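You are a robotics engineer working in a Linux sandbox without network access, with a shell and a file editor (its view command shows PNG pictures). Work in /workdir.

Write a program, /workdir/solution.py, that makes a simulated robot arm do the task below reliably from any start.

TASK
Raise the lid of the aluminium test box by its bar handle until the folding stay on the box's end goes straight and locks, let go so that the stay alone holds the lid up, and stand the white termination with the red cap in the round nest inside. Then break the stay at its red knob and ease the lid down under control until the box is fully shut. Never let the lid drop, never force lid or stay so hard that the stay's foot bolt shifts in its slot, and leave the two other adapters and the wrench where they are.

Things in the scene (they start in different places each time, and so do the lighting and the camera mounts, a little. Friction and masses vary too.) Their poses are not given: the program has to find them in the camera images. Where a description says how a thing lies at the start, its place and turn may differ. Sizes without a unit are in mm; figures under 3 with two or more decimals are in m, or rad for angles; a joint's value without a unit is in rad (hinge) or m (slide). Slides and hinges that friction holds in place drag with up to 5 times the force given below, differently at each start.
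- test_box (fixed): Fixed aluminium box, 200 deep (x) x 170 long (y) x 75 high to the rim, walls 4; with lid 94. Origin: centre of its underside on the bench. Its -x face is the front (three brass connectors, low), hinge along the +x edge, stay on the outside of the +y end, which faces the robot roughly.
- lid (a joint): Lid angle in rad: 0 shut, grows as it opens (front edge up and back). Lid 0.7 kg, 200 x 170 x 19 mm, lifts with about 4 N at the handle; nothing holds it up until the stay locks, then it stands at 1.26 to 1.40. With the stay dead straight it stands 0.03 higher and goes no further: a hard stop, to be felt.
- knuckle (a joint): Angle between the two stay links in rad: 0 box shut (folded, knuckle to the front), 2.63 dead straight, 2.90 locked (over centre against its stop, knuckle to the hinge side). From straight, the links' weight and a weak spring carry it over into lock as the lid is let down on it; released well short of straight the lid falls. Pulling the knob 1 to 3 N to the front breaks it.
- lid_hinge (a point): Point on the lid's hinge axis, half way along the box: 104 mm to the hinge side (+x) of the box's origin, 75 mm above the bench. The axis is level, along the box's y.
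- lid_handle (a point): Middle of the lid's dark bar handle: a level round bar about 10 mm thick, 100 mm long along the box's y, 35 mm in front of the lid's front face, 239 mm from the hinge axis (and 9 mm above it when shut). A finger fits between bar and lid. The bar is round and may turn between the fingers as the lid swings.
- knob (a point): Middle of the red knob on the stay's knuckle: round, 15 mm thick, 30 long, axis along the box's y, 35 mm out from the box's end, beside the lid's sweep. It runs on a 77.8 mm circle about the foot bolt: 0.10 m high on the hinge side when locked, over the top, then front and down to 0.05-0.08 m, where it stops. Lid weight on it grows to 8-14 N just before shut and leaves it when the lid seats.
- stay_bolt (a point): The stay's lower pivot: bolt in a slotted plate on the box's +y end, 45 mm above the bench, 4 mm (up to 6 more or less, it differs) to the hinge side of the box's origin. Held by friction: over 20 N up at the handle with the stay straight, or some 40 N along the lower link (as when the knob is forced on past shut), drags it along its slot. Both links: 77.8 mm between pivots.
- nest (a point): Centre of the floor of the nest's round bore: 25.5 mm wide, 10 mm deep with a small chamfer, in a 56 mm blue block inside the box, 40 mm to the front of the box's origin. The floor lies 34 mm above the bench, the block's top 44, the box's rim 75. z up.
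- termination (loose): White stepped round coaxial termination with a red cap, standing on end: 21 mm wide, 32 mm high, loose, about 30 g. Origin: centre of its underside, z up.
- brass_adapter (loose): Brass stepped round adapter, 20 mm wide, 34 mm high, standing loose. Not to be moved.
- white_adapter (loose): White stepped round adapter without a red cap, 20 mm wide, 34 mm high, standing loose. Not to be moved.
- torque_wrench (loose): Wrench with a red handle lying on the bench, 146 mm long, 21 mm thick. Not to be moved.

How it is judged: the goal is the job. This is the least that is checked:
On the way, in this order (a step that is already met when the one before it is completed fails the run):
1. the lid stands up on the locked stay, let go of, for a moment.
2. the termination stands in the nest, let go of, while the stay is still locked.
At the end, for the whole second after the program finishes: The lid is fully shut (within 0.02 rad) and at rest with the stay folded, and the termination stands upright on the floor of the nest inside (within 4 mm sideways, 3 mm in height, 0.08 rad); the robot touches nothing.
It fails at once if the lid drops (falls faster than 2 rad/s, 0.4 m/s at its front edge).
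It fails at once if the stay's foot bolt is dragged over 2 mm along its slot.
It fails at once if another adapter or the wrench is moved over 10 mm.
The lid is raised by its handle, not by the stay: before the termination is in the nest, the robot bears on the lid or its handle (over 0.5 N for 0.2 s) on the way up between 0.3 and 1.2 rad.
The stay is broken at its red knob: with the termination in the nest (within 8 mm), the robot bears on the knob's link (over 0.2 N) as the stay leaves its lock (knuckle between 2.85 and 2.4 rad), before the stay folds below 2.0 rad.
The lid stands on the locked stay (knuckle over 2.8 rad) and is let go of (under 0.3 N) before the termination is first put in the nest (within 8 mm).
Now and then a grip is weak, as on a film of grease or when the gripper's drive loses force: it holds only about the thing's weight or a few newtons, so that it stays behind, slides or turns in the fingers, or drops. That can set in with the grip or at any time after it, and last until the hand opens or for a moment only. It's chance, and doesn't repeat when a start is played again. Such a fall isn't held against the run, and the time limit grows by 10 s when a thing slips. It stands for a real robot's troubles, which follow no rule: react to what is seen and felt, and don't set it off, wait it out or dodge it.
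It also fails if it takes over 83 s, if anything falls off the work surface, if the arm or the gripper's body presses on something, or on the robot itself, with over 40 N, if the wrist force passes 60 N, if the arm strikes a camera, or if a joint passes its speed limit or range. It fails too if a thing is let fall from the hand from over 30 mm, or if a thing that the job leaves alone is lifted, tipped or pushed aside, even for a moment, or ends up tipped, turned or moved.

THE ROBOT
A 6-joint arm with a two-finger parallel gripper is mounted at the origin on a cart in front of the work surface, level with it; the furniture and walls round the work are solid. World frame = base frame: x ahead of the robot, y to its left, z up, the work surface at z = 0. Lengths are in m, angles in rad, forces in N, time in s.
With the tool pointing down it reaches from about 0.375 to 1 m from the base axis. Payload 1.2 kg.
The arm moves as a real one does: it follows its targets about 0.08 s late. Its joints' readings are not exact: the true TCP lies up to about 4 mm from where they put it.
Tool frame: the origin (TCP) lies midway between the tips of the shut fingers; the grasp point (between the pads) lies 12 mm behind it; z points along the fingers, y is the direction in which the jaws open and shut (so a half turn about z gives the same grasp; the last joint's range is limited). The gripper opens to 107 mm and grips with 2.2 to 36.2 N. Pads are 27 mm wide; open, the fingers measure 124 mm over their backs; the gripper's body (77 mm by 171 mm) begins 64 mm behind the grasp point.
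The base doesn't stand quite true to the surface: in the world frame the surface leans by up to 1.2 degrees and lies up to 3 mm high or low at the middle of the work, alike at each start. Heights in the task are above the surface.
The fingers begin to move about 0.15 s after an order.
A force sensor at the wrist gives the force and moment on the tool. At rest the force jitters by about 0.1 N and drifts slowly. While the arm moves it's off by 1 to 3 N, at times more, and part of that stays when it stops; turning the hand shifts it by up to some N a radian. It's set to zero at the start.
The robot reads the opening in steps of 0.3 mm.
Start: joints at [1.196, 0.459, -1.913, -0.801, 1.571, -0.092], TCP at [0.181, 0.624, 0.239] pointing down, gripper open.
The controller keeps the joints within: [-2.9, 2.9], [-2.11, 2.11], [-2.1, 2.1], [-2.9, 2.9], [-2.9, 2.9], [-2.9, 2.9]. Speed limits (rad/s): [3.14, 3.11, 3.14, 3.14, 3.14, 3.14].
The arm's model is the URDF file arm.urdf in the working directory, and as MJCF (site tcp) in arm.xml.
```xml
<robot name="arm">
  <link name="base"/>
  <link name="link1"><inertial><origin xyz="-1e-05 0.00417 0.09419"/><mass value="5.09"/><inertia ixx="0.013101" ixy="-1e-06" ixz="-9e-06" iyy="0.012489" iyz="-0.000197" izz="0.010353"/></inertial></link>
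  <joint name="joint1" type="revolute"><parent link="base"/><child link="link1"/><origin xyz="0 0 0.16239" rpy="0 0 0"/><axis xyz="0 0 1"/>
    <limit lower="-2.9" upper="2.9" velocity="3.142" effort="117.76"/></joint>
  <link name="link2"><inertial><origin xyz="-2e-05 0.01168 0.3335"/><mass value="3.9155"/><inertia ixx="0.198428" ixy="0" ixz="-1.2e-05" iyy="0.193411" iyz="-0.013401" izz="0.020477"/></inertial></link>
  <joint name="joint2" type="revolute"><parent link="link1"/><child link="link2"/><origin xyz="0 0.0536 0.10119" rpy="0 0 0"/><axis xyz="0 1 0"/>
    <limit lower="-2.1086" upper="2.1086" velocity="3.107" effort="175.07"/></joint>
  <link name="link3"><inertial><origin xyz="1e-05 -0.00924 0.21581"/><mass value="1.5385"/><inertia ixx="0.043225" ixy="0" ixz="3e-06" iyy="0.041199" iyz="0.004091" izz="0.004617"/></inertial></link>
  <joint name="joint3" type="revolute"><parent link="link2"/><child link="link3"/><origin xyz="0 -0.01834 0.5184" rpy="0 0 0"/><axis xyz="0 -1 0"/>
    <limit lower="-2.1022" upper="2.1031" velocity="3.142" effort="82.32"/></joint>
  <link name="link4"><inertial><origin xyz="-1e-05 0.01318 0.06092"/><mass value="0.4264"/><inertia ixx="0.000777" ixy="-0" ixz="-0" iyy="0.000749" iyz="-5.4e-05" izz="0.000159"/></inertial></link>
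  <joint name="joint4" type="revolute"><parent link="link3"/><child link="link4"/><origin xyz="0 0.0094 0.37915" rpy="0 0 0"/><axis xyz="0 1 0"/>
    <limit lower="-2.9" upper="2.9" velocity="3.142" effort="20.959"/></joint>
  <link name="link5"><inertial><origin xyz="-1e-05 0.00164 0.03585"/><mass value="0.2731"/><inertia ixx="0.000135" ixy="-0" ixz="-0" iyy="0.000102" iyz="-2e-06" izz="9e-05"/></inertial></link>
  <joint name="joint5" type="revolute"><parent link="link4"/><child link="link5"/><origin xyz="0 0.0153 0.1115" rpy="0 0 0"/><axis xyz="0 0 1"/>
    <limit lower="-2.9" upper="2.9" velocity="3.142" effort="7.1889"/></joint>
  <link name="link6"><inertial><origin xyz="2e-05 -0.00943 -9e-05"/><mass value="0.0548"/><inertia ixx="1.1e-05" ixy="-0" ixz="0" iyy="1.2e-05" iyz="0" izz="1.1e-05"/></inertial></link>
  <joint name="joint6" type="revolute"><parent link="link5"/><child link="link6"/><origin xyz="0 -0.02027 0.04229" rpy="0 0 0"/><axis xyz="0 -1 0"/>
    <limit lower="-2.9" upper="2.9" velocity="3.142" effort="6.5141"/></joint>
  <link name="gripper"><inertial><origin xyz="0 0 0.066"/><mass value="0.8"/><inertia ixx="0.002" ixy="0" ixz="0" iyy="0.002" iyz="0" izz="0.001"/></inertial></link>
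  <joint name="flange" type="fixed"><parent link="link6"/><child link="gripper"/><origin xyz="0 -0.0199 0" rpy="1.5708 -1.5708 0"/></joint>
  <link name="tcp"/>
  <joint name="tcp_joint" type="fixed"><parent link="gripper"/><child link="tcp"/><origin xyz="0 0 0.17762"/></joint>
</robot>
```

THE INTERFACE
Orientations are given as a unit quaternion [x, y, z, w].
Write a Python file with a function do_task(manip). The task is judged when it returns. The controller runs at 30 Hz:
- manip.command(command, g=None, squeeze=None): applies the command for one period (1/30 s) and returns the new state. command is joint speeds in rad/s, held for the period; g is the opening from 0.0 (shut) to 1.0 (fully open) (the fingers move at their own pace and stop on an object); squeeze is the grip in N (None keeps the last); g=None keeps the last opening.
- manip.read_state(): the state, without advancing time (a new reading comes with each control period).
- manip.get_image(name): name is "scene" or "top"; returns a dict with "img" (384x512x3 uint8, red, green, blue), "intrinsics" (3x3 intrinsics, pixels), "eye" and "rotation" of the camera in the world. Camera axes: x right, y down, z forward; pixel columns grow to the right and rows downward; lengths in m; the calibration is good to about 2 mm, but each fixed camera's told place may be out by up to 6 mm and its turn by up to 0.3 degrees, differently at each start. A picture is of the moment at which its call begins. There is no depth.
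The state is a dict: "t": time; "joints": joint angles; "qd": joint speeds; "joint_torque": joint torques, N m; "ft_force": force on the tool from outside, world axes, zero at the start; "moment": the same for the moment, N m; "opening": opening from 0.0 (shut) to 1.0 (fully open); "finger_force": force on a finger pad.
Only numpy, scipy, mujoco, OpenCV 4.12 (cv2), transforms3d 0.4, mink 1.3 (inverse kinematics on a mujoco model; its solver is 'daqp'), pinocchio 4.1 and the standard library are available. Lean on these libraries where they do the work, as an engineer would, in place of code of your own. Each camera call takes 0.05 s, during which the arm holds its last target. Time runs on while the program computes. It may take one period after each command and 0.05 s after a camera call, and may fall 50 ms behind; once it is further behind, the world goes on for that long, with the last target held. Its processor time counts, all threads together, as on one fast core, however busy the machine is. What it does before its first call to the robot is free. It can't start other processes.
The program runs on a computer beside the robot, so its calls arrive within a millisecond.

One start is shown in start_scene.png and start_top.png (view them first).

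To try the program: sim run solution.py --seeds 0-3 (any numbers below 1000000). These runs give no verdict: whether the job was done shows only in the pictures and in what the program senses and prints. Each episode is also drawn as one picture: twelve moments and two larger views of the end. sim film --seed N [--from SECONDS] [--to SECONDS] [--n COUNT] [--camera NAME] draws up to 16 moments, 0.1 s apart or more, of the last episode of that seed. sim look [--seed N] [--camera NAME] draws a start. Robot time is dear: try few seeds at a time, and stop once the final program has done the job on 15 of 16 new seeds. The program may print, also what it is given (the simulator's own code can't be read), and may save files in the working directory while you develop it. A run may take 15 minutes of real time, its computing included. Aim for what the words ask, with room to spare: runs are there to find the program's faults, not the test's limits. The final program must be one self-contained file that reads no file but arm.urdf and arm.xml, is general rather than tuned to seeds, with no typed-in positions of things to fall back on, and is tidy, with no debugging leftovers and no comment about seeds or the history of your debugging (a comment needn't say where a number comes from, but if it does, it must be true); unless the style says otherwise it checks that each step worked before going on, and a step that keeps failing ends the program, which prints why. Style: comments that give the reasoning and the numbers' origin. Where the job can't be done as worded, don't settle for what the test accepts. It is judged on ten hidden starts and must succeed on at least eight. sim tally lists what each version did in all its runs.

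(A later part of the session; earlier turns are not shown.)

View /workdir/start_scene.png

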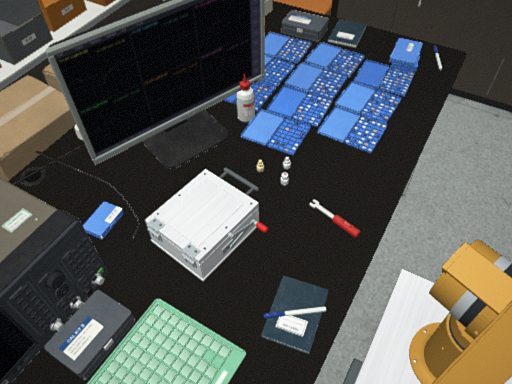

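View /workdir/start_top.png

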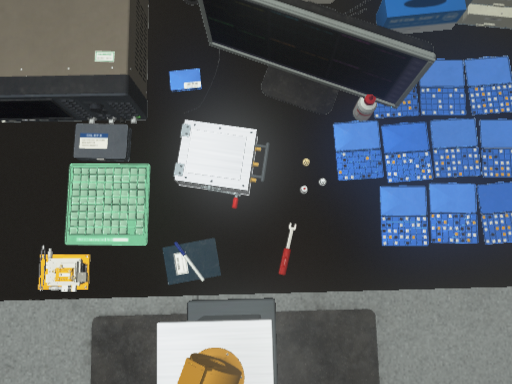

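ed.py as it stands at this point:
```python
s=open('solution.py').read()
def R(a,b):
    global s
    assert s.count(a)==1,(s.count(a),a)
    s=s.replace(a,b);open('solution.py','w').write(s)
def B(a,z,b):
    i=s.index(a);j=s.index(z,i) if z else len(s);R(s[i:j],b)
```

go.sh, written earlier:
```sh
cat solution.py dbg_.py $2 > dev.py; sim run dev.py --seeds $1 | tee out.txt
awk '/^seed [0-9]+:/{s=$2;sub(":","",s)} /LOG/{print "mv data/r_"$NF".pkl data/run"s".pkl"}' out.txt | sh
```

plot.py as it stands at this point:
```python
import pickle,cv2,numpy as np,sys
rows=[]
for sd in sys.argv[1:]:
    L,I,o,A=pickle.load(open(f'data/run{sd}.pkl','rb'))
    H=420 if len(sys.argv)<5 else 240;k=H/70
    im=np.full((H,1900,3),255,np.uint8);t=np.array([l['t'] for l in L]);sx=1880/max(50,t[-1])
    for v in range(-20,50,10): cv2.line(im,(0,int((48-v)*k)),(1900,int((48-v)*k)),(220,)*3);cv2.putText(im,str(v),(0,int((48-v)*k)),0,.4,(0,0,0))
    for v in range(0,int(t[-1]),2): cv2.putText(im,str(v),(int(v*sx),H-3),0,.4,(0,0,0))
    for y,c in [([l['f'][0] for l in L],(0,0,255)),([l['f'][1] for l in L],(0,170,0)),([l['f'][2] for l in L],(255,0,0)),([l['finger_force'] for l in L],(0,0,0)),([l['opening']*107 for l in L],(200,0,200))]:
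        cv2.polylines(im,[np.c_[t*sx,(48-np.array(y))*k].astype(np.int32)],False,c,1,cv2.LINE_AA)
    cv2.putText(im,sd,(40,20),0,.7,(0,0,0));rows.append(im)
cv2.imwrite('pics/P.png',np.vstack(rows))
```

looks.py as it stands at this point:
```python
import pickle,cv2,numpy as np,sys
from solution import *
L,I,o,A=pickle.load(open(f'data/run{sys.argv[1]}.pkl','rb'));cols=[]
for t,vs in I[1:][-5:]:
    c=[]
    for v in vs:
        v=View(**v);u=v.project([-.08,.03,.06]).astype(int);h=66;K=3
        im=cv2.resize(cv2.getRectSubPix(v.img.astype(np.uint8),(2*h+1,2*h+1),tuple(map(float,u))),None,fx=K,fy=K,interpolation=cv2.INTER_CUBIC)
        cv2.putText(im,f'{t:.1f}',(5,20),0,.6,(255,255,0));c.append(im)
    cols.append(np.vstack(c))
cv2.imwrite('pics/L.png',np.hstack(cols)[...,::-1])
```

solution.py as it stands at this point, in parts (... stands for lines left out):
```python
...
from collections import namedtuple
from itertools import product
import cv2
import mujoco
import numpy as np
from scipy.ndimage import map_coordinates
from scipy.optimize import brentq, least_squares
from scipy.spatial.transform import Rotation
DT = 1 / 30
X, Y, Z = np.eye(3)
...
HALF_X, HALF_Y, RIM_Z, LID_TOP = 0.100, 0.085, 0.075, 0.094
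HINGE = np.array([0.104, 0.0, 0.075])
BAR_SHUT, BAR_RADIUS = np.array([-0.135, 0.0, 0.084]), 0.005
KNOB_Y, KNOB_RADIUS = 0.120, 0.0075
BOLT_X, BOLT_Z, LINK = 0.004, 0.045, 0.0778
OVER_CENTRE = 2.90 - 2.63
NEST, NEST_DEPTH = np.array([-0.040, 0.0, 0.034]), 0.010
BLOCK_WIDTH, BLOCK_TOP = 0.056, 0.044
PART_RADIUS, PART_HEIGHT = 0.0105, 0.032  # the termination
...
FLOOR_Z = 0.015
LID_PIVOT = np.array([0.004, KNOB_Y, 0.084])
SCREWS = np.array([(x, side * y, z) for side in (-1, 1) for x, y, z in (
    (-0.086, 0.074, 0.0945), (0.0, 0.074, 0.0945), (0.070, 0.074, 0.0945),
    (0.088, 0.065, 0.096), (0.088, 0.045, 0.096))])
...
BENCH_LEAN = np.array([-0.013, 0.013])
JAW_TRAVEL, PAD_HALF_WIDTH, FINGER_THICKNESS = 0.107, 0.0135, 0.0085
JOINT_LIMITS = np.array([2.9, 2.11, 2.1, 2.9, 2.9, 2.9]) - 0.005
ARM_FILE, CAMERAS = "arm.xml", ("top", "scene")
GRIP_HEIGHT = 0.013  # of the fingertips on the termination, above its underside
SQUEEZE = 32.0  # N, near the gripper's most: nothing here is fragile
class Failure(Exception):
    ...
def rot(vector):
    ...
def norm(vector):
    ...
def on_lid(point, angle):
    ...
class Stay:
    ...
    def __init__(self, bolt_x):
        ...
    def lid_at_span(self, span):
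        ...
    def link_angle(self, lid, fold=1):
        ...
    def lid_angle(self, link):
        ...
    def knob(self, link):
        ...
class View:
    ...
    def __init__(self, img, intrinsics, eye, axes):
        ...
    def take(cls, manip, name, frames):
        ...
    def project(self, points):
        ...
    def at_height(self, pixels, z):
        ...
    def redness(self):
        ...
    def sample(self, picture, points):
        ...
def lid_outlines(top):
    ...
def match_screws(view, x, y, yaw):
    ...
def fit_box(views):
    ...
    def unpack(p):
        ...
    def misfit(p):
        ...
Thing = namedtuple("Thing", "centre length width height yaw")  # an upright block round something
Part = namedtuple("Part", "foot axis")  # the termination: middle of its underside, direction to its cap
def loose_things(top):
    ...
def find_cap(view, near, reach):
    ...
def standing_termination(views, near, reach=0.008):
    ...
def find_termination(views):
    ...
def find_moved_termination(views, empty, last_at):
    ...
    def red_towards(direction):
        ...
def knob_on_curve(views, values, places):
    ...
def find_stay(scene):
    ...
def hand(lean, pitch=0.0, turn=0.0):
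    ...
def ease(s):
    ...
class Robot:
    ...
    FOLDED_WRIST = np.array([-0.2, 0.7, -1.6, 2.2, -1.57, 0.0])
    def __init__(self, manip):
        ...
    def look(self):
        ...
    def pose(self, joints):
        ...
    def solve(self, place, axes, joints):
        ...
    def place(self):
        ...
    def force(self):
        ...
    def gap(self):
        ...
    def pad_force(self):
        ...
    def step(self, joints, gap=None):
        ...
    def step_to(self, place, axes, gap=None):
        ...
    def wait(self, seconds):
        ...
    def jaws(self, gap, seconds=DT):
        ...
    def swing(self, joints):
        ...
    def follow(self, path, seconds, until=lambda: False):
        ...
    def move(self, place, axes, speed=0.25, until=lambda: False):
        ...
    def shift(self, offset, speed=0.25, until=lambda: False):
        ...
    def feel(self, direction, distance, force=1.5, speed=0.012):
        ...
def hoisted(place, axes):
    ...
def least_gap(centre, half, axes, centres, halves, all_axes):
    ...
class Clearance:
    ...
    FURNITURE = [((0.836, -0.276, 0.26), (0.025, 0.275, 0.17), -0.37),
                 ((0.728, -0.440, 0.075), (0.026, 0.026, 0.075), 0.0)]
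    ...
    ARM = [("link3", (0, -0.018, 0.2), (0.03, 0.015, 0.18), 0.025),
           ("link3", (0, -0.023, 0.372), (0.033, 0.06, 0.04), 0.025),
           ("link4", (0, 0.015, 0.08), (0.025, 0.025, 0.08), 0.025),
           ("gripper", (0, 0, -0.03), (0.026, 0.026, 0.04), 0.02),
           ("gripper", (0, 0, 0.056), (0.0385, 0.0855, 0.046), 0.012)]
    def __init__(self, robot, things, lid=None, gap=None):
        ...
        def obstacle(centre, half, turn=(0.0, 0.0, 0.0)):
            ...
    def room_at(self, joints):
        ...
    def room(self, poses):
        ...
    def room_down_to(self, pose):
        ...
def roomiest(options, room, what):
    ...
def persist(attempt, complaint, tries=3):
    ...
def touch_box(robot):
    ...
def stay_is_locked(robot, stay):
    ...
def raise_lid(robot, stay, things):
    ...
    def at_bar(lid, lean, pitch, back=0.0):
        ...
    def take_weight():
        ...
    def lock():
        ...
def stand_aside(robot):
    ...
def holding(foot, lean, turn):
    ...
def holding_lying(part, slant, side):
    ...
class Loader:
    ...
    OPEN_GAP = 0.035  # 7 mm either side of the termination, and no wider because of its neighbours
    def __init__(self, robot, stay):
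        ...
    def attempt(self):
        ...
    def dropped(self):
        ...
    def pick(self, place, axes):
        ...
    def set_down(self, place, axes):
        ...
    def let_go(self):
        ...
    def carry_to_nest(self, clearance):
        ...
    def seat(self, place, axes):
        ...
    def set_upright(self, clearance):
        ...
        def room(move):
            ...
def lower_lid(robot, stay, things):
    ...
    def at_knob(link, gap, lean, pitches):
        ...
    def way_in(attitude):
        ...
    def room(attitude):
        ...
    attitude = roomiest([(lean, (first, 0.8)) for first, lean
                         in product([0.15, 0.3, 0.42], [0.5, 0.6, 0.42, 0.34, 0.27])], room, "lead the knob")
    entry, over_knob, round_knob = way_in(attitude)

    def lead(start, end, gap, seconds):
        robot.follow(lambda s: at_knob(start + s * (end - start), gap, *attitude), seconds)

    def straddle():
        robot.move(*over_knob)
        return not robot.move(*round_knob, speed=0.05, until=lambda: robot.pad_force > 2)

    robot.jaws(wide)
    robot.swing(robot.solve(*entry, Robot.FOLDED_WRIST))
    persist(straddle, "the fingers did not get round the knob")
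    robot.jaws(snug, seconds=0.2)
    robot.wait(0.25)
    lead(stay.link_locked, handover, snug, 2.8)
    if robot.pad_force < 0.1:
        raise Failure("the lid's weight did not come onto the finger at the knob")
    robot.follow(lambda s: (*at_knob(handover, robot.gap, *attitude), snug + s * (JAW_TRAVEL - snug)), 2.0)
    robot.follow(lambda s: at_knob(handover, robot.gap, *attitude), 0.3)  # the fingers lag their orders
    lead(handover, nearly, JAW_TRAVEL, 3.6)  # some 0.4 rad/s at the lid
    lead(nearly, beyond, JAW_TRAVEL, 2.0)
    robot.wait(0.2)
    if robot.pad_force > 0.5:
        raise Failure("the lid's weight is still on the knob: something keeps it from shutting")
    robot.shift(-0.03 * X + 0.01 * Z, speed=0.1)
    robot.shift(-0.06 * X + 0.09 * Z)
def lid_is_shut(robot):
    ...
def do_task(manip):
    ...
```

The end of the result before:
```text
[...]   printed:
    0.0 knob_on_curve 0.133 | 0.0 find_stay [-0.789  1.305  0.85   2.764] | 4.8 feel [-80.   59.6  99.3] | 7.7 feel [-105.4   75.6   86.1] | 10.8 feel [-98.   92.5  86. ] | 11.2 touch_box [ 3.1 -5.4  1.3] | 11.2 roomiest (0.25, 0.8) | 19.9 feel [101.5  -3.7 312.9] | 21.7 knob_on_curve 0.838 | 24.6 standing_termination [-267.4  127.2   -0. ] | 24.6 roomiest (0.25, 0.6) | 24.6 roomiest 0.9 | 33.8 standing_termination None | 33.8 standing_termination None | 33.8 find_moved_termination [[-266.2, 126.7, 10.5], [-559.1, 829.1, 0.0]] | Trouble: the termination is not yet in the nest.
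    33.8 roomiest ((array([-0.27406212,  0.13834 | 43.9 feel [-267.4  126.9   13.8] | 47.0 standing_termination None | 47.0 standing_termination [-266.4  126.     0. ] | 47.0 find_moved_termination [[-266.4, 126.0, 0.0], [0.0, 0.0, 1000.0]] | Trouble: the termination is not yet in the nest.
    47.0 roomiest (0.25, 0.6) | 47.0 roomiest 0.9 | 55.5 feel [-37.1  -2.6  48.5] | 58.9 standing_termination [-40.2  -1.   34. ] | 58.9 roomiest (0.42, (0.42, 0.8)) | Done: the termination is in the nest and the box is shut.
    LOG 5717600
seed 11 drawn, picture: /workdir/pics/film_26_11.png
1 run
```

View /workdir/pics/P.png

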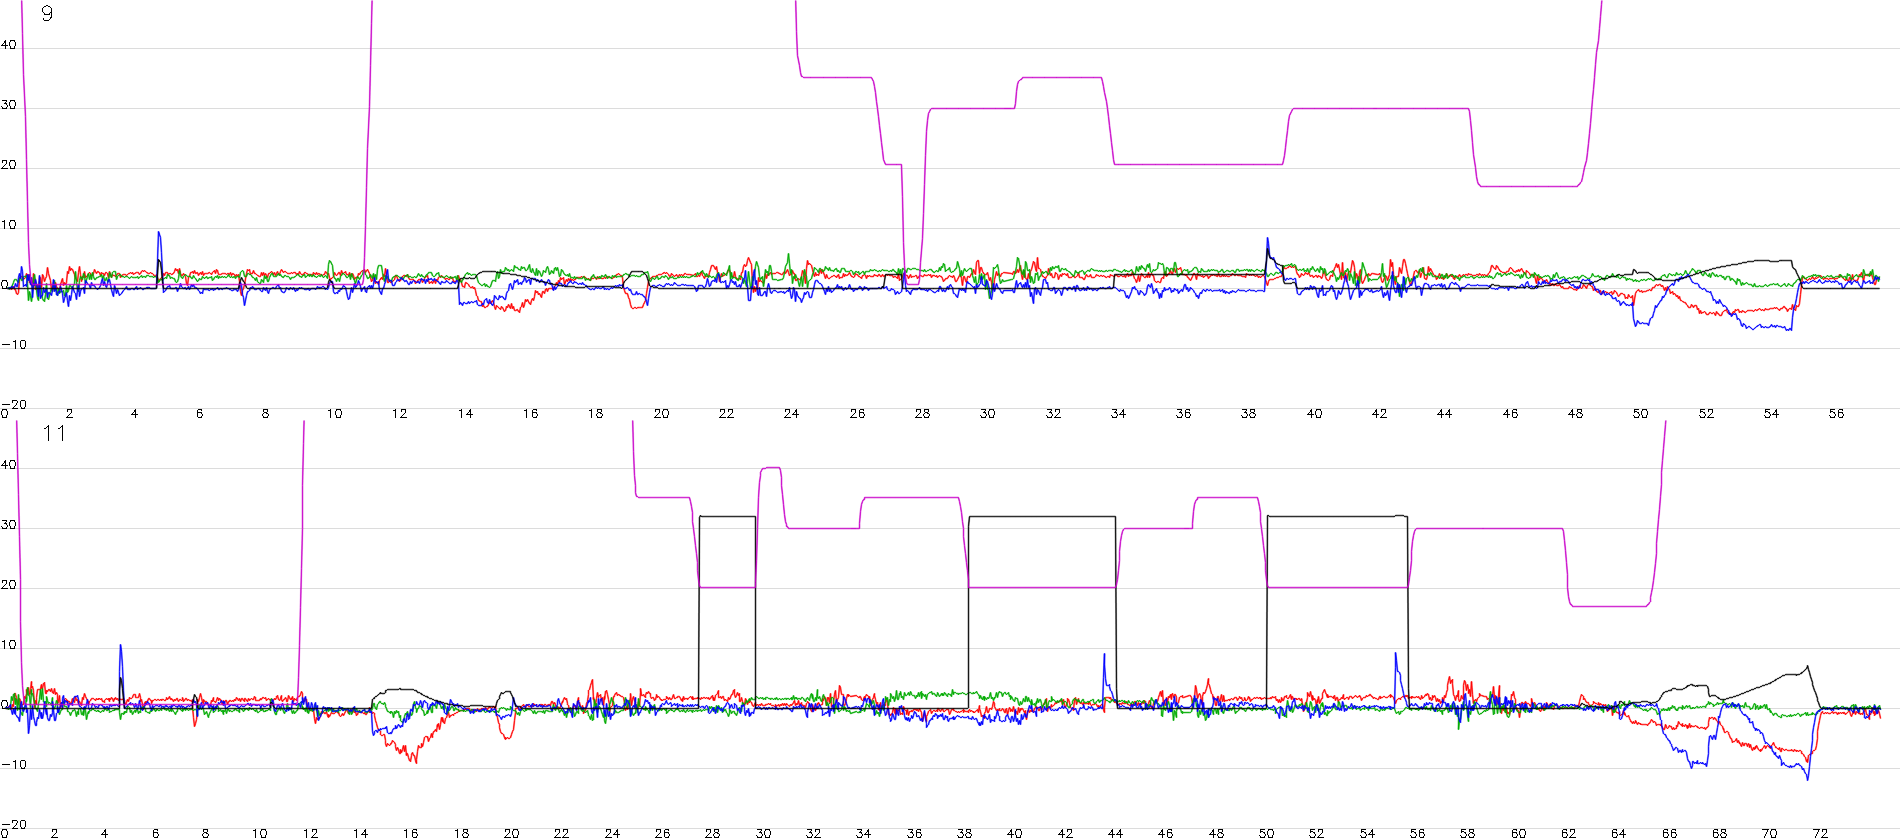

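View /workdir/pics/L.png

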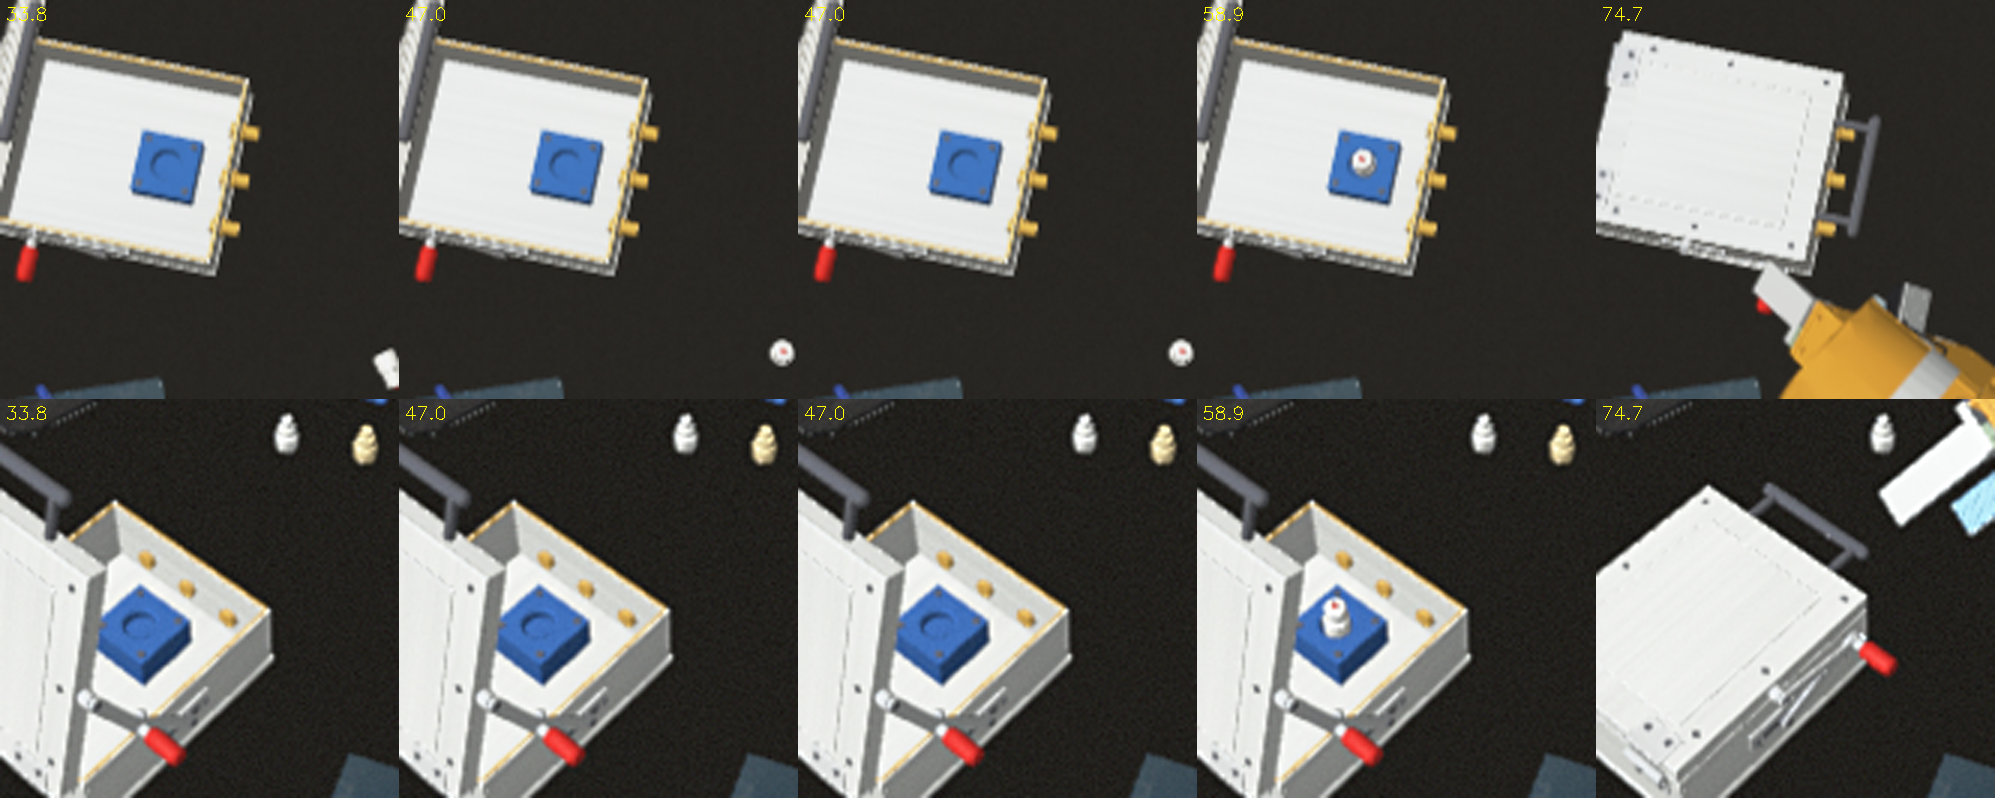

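```bash
cd /workdir; python - <<'E'
from ed import *
B("    robot.follow(lambda s: (*at_knob(handover","    lead(handover, nearly","""    robot.follow(open_out, 2.0)
    robot.follow(lambda _: open_out(1.0), 0.3)
""")
R("    def straddle():",'''    def open_out(s):
        ordered = snug + s * (JAW_TRAVEL - snug)
        # The arm lags about half as much as the fingers, so it goes by a gap half-way to the order.
        return (*at_knob(handover, (ordered + robot.gap) / 2, *attitude), ordered)

    def straddle():''')
E
cat > x_drop2.py <<'E'
# development: open the hand once in mid-carry
_dr=Loader.dropped;_n=[]
def _dropped(self):
    r=self.robot
    if not _n and r.place[2]>.1 and r.place[0]>XD:
        _n.append(1);r.manip.command(np.zeros(6),.3)
    if len(_n) and len(_n)<12:
        _n.append(1);return len(_n)==12
    return _dr(self)
Loader.dropped=_dropped
E
(cat x_drop2.py; echo "XD=-.12") > xa.py; (cat x_drop2.py; echo "XD=-.265") > xb.py
bash go.sh 3 xa.py;  bash go.sh 1 xa.py; bash go.sh 6 xb.py
cat > lk2.py <<'E'
import pickle,sys
from solution import *
cols=[]
for sd in sys.argv[1:]:
    L,I,o,A=pickle.load(open(f'data/run{sd}.pkl','rb'));last=0
    for t,vs in I[3:]:
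        if t-last<1 or t>L[-1]['t']-.1 and t>50: continue
        last=t;c=[]
        for v in vs:
            v=View(**v);u=v.project([-.13,.03,.03]).astype(int);h=60
            im=cv2.resize(cv2.getRectSubPix(v.img.astype(np.uint8),(2*h+1,2*h+1),tuple(map(float,u))),None,fx=3,fy=3,interpolation=cv2.INTER_CUBIC)
            cv2.putText(im,f'{sd}: {t:.1f}',(5,350),0,.6,(255,255,0));c.append(im)
        cols.append(np.vstack(c))
while len(cols)%5:cols.append(cols[0]*0)
cv2.imwrite('pics/L.png',np.vstack([np.hstack(cols[i:i+5]) for i in range(0,len(cols),5)])[...,::-1])
E
python lk2.py 3 1 6
```

View /workdir/pics/L.png

```text
seed 3: ran (34.19 s, 0.06 s of it while the program computed)
  peaks (forces smoothed over 0.04 s; joint_speed as a share of its limit): {'wrist_N': 7.31, 'joint_speed': 0.51}
  printed:
    0.0 knob_on_curve 0.106 | 0.0 find_stay [-1.911  1.296  0.848  2.735] | 4.9 feel [-80.2  59.7  99.7] | 7.7 feel [-106.4   75.7   86. ] | 10.4 feel [-98.2  97.3  86. ] | 10.8 touch_box [ 2.1 -0.6  1.7] | 10.8 roomiest (0.25, 0.8) | 19.6 feel [100.7  -3.7 312.8] | 21.4 knob_on_curve 0.844 | 24.2 standing_termination [-209.6  158.2   -0. ] | 24.2 roomiest (0.25, 0.3) | 24.2 roomiest 0.9 | 32.6 standing_termination None | 32.6 standing_termination None | 32.6 find_moved_termination [[-89.8, 66.4, 25.5], [993.1, 117.0, 0.0]] | Trouble: the termination is not yet in the nest.
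    Stopped: no room for the hand to take the fallen termination.
    LOG 5596472
seed 3 drawn, picture: /workdir/pics/film_27_3.png
1 run
seed 1: ran (34.02 s, 0.12 s of it while the program computed)
  peaks (forces smoothed over 0.04 s; joint_speed as a share of its limit): {'wrist_N': 6.83, 'joint_speed': 0.51}
  printed:
    0.0 knob_on_curve 0.179 | 0.0 find_stay [1.059 1.32  0.853 2.812] | 4.8 feel [-80.2  59.7 101.3] | 7.4 feel [-109.5   75.7   86. ] | 10.0 feel [-98.2  98.3  86. ] | 10.4 touch_box [-1.   0.4  3.3] | 10.4 roomiest (0.55, 0.8) | 19.3 feel [105.5  -7.4 315.5] | 21.1 knob_on_curve 0.817 | 23.9 standing_termination [-217.2  174.5    0. ] | 23.9 roomiest (0.25, 0.6) | 23.9 roomiest 0.6 | 32.5 standing_termination None | 32.5 standing_termination None | 32.5 find_moved_termination [[-85.5, 65.5, 25.5], [994.0, 109.6, 0.0]] | Trouble: the termination is not yet in the nest.
    Stopped: no room for the hand to take the fallen termination.
    LOG 5976204
seed 1 drawn, picture: /workdir/pics/film_28_1.png
1 run
seed 6: ran (61.37 s)
  peaks (forces smoothed over 0.04 s; joint_speed as a share of its limit): {'wrist_N': 9.04, 'joint_speed': 0.51}
  printed:
    0.0 knob_on_curve 0.388 | 0.0 find_stay [9.204 1.389 0.865 3.019] | 5.0 feel [-80.   59.7  98.1] | 7.5 feel [-110.6   75.6   86. ] | 10.0 feel [-98.1  99.1  86. ] | 10.4 touch_box [-2.1  1.2  0.1] | 10.4 roomiest (0.25, 0.8) | 19.2 feel [121.7  -3.7 316.5] | 20.9 knob_on_curve 0.867 | 23.8 standing_termination None | 23.8 standing_termination None | 23.8 standing_termination [-301.7  -78.7    0. ] | 23.8 roomiest (0.25, 0.0) | 23.8 roomiest 0.6 | 32.4 standing_termination None | 32.4 standing_termination [-209.1  -51.4    0. ] | 32.4 find_moved_termination [[-209.1, -51.4, 0.0], [0.0, 0.0, 1000.0]] | Trouble: the termination is not yet in the nest.
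    32.4 roomiest (0.25, 0.6) | 32.4 roomiest 0.6 | 40.8 feel [-37.9  -3.3  47.7] | 44.2 standing_termination [-40.8  -0.2  34. ] | 44.2 roomiest (0.42, (0.42, 0.8)) | Done: the termination is in the nest and the box is shut.
    LOG 5464357
seed 6 drawn, picture: /workdir/pics/film_29_6.png
1 run
```

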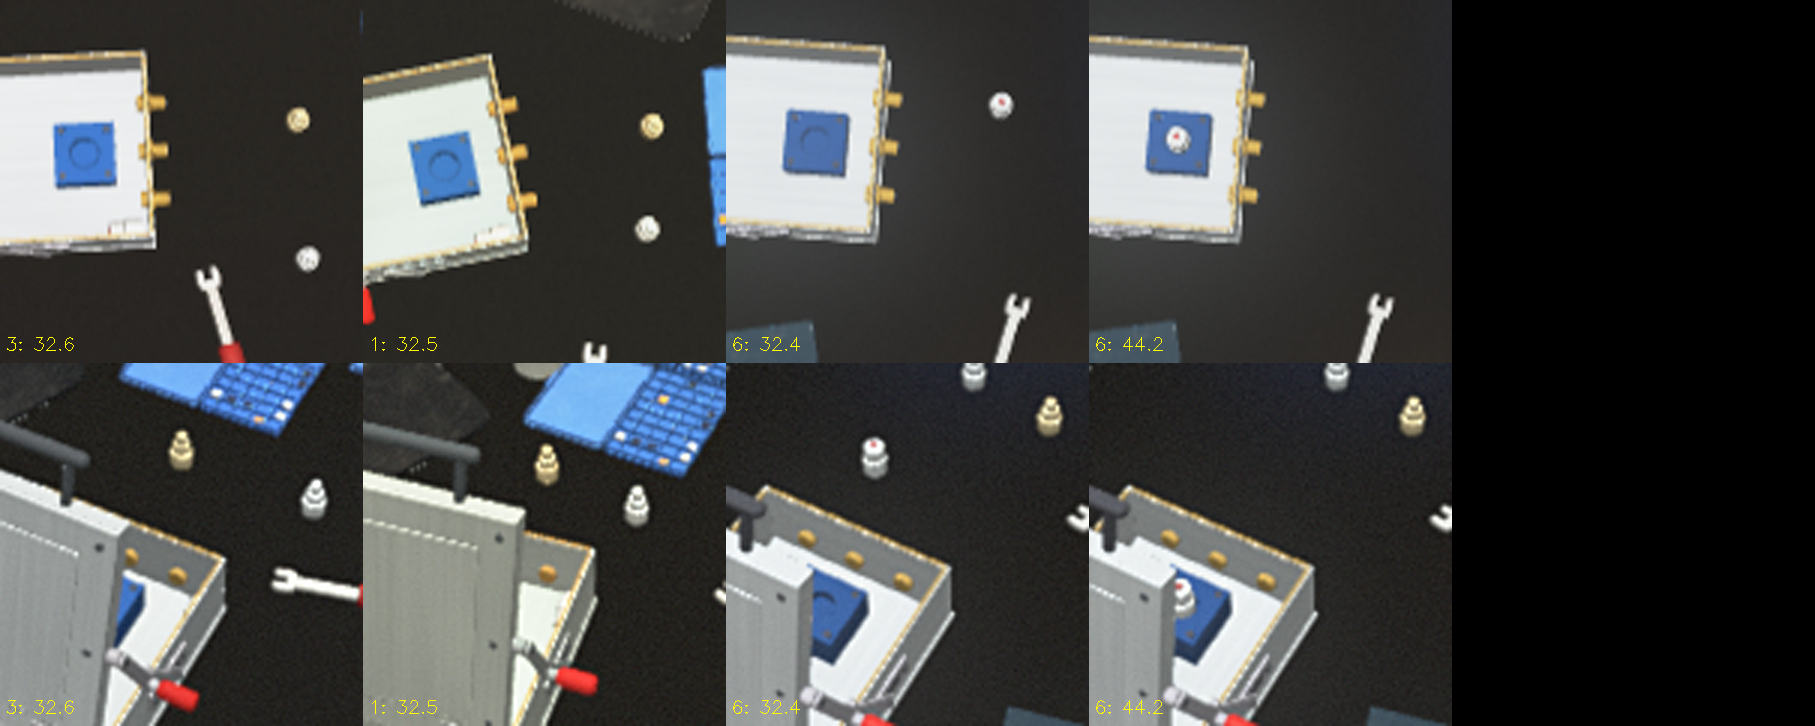

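```bash
cd /workdir; cat > xc.py <<'E'
_pk=Loader.pick;_n=[]
def _pick(self,place,axes):
    if not _n: place,axes=holding(self.part.foot,.7,0.3)
    ok=_pk(self,place,axes)
    if ok and not _n:
        _n.append(1);r=self.robot
        r.move(place+.008*Z,rot(.75*axes[:,1])@axes);r.jaws(.04);r.wait(.6);return False
    return ok
Loader.pick=_pick
E
cat > xd.py <<'E'
_st2=Robot.step;_w=[0]
class _M:
    def __init__(s,m):s.m=m;s.n=0;s.done=False
    def __getattr__(s,k):return getattr(s.m,k)
    def command(s,v,g=None,sq=None):
        if s.n and g and g>.2:s.done=True
        r=s.m.command(v,g,3 if s.n>26 and not s.done else sq)
        if r['finger_force']>25:s.n+=1
        return r
_seat=Loader.seat
Loader.seat=lambda self,p,a:_seat(self,p+[0,-.0037,0],a)
_do2=do_task
def do_task(m):_do2(_M(m))
E
bash go.sh 3 xc.py; bash go.sh 7 xd.py; python lk2.py 3 7; python plot.py 3 7 6
```

View /workdir/pics/L.png

View /workdir/pics/P.png

```text
seed 3: stopped at 83.00 s: out of time (83.0 s)
  peaks (forces smoothed over 0.04 s; joint_speed as a share of its limit): {'wrist_N': 8.73, 'joint_speed': 0.58}
  printed:
    0.0 knob_on_curve 0.106 | 0.0 find_stay [-1.911  1.296  0.848  2.735] | 4.9 feel [-80.2  59.7  99.7] | 7.7 feel [-106.4   75.7   86. ] | 10.4 feel [-98.2  97.3  86. ] | 10.8 touch_box [ 2.1 -0.6  1.7] | 10.8 roomiest (0.25, 0.8) | 19.6 feel [100.7  -3.7 312.8] | 21.4 knob_on_curve 0.844 | 24.2 standing_termination [-209.6  158.2   -0. ] | 24.2 roomiest (0.25, 0.3) | 24.2 roomiest 0.9 | 33.1 standing_termination None | 33.1 standing_termination None | 33.1 find_moved_termination [[-211.5, 157.6, 10.5], [280.7, -959.8, -0.0]] | Trouble: the termination is not yet in the nest.
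    33.1 roomiest ((array([-0.20784599,  0.14512 | 43.5 feel [-209.8  155.     1.5] | 46.6 standing_termination None | 46.6 standing_termination None | 46.6 find_moved_termination [[-209.8, 143.1, 10.5], [-20.1, 999.8, 0.0]] | Trouble: the termination is not yet in the nest.
    46.6 roomiest ((array([-0.21008398,  0.15717 | 57.4 feel [-209.8  158.    14.2] | 60.6 standing_termination None | 60.6 standing_termination [-209.5  157.4    0. ] | 60.6 find_moved_termination [[-209.5, 157.4, 0.0], [0.0, 0.0, 1000.0]] | Trouble: the termination is not yet in the nest.
    60.6 roomiest (0.25, 0.3) | 60.6 roomiest 0.9 | 68.9 feel [-37.2  -2.6  47.8] | 72.2 standing_termination [-40.1  -0.5  34. ] | 72.2 roomiest (0.5, (0.15, 0.8)) | LOG 5596472
seed 3 drawn, picture: /workdir/pics/film_30_3.png
1 run
seed 7: ran (66.3 s)
  peaks (forces smoothed over 0.04 s; joint_speed as a share of its limit): {'wrist_N': 14.62, 'joint_speed': 0.51}
  printed:
    0.0 knob_on_curve 0.168 | 0.0 find_stay [0.624 1.317 0.853 2.801] | 4.8 feel [-80.1  59.7 100.5] | 7.5 feel [-107.9   75.7   86. ] | 10.4 feel [-98.1  94.8  86. ] | 10.8 touch_box [ 0.6 -3.1  2.5] | 10.8 roomiest (0.25, 0.8) | 19.7 feel [105.3  -3.7 313.8] | 21.4 knob_on_curve 0.851 | 24.1 standing_termination None | 24.1 standing_termination [-220.6  -34.     0. ] | 24.1 roomiest (0.25, 0.6) | 24.1 roomiest 0.6 | 30.1 feel [-218.6  -37.2   17.1] | 33.4 standing_termination None | 33.4 standing_termination [-221.2  -34.5    0. ] | 33.4 find_moved_termination [[-221.2, -34.5, 0.0], [0.0, 0.0, 1000.0]] | Trouble: the termination is not yet in the nest.
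    33.4 roomiest (0.25, 0.6) | 33.4 roomiest 0.6 | 41.1 feel [-37.9  -7.   57.2] | 42.3 feel None | 43.2 feel [-35.1  -7.1  57.2] | 44.4 feel None | 46.2 feel [-37.9  -4.   47.6] | 49.4 standing_termination [-40.6  -1.4  34. ] | 49.4 roomiest (0.5, (0.42, 0.8)) | Done: the termination is in the nest and the box is shut.
    LOG 5489624
seed 7 drawn, picture: /workdir/pics/film_31_7.png
1 run
```

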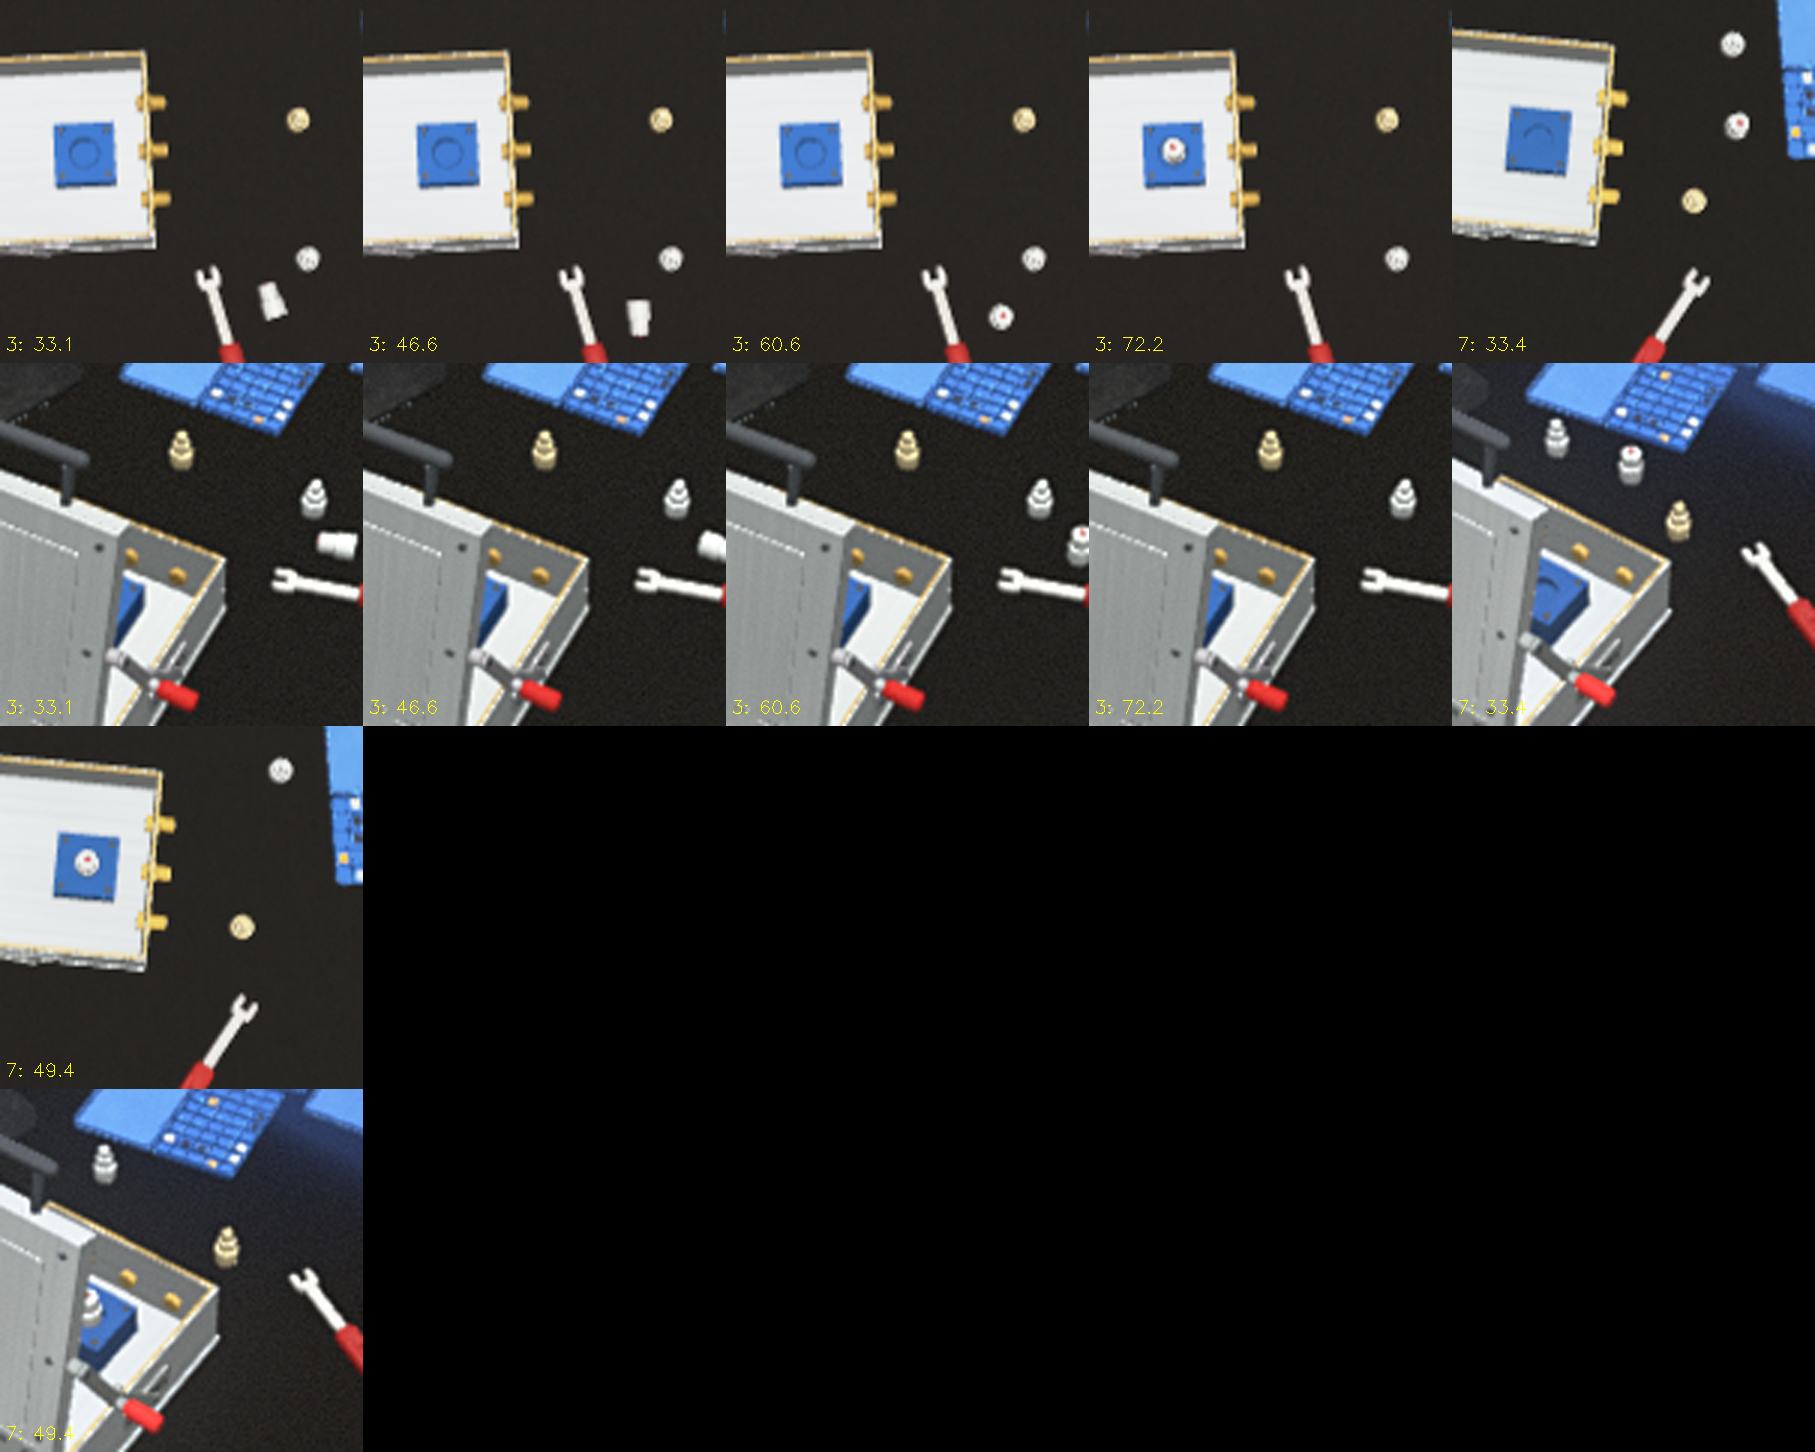

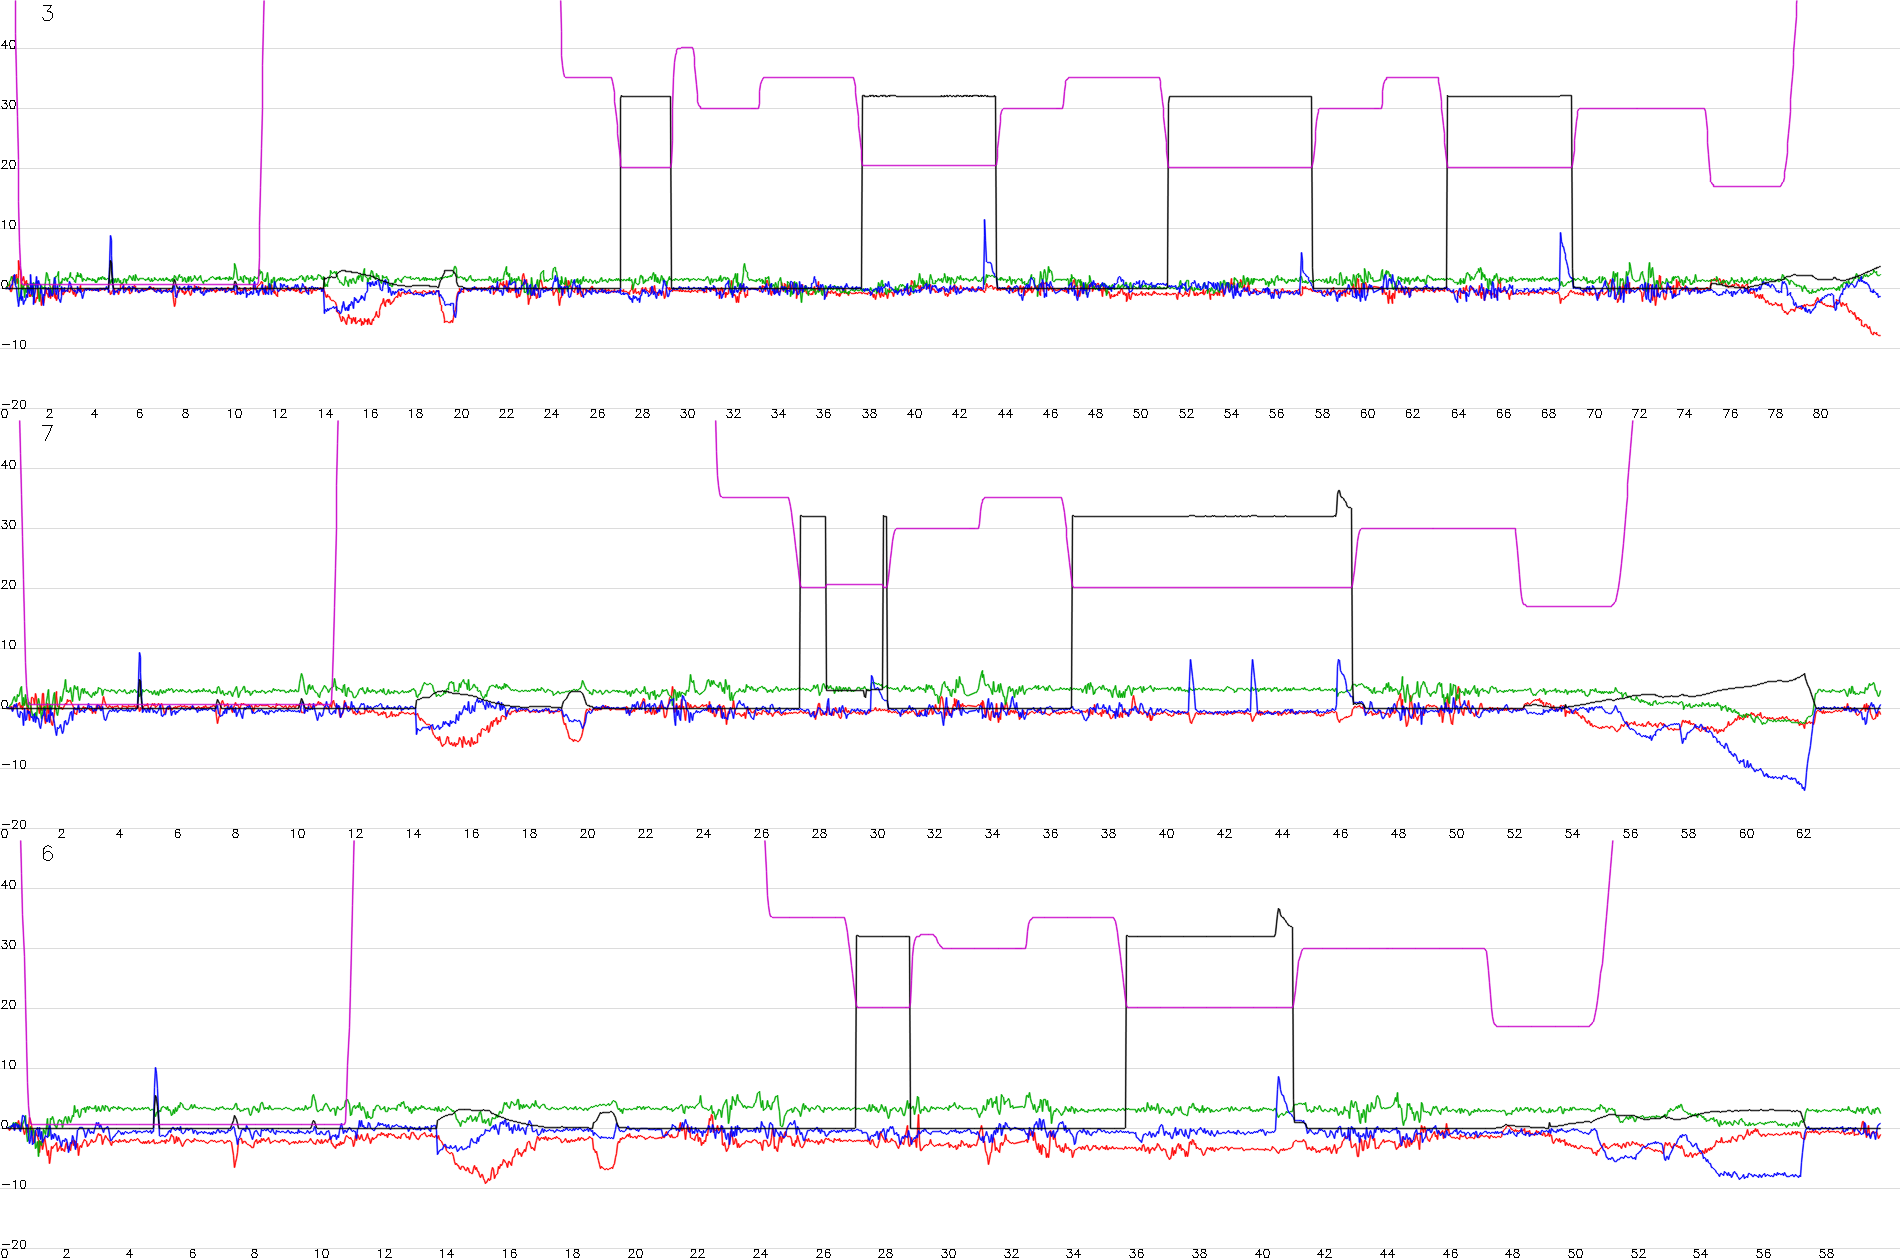

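```bash
cd /workdir; cat > t6.py <<'E'
import pickle,glob
from solution import *
np.set_printoptions(precision=2,suppress=True,linewidth=170)
for f in sorted(glob.glob('data/run*.pkl')):
    L,I,o,A=pickle.load(open(f,'rb'));top=View(**I[0][1][0])
    g=np.stack(np.meshgrid(np.arange(-.33,-.15,.004),np.arange(-.1,.15,.004),[0]),-1)
    bg=top.sample(cv2.medianBlur(top.img.max(2).astype(np.uint8),15).astype(float),g)
    w=np.percentile(top.img.min(2),99)
    seg=[];cur=[]
    for l in L:
        if 'feel' in l['tag'] and 'touch_box' in l['tag']:cur.append(l)
        elif cur:seg.append(cur);cur=[]
    print(f,'white',w,'lid',round(top.sample(top.img.min(2),[[0,0,.094]])[0]/w,2),'bench',round(np.percentile(bg,90)/w,2),'pad',np.array([s[-2]['finger_force'] for s in seg]),
      'noise',round(max(np.abs(np.array([l['f'] for l in s[7:-6]])-np.mean([l['f'] for l in s[4:7]],0)).max() for s in seg),2))
for sd,t,foot,ax in((3,33.1,[-211.5,157.6,10.5],[.28,-.96,0]),(3,46.6,[-209.8,143.1,10.5],[-.02,1,0]),(11,33.8,[-266.2,126.7,10.5],[-.559,.829,0]),(1,32.5,[-85.5,65.5,25.5],[.994,.11,0])):
    I=pickle.load(open(f'data/run{sd}.pkl','rb'))[1];vs=[View(**v) for v in min(I,key=lambda a:abs(a[0]-t))[1]];ax=np.array(ax);m=np.array(foot)/1e3+.015*ax
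    print(np.array([[v.sample(v.redness(),[m+a*d+b*np.cross(Z,d) for a,b in product(np.linspace(.012,.02,5),np.linspace(-.004,.004,5))]).max() for v in vs] for d in(ax,-ax)]).ravel())
E
python t6.py
```

```text
data/run1.pkl white 229.0 lid 0.98 bench 0.97 pad [2.51 1.17 1.02] noise 0.61
data/run10.pkl white 230.0 lid 1.0 bench 0.92 pad [1.93 0.76 0.9 ] noise 0.79
data/run11.pkl white 233.5 lid 1.0 bench 0.17 pad [2.95 1.44 0.86] noise 0.71
data/run12.pkl white 233.0 lid 0.99 bench 0.15 pad [2.29 1.39 0.87] noise 0.7
data/run13.pkl white 230.0 lid 1.0 bench 0.21 pad [3.07 0.76 0.83] noise 0.77
data/run14.pkl white 232.0 lid 1.0 bench 0.18 pad [2.83 1.17 0.92] noise 0.9
data/run15.pkl white 232.5 lid 0.98 bench 0.24 pad [3.26 1.64 0.86] noise 0.66
data/run2.pkl white 233.0 lid 0.99 bench 0.17 pad [2.52 1.04 0.85] noise 0.74
data/run3.pkl white 234.0 lid 0.99 bench 0.18 pad [2.26 0.8  0.87] noise 0.6
data/run4.pkl white 235.0 lid 1.01 bench 0.16 pad [3.89 0.88 0.83] noise 0.79
data/run5.pkl white 230.5 lid 0.98 bench 0.17 pad [2.39 0.76 1.07] noise 0.61
data/run6.pkl white 231.5 lid 0.98 bench 0.22 pad [3.58 1.29 0.84] noise 0.55
data/run7.pkl white 233.0 lid 0.98 bench 0.87 pad [2.48 0.77 0.95] noise 0.69
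data/run8.pkl white 228.0 lid 1.0 bench 0.15 pad [2.99 0.84 0.95] noise 0.86
data/run9.pkl white 234.0 lid 1.0 bench 0.44 pad [2.33 1.27 0.91] noise 0.71
[37.51 22.29  2.03  1.16]
[48.19 64.57  1.85  0.  ]
[29.59 12.6  -1.37  4.35]
[ 10.87 -10.69  -4.16  -7.47]
```

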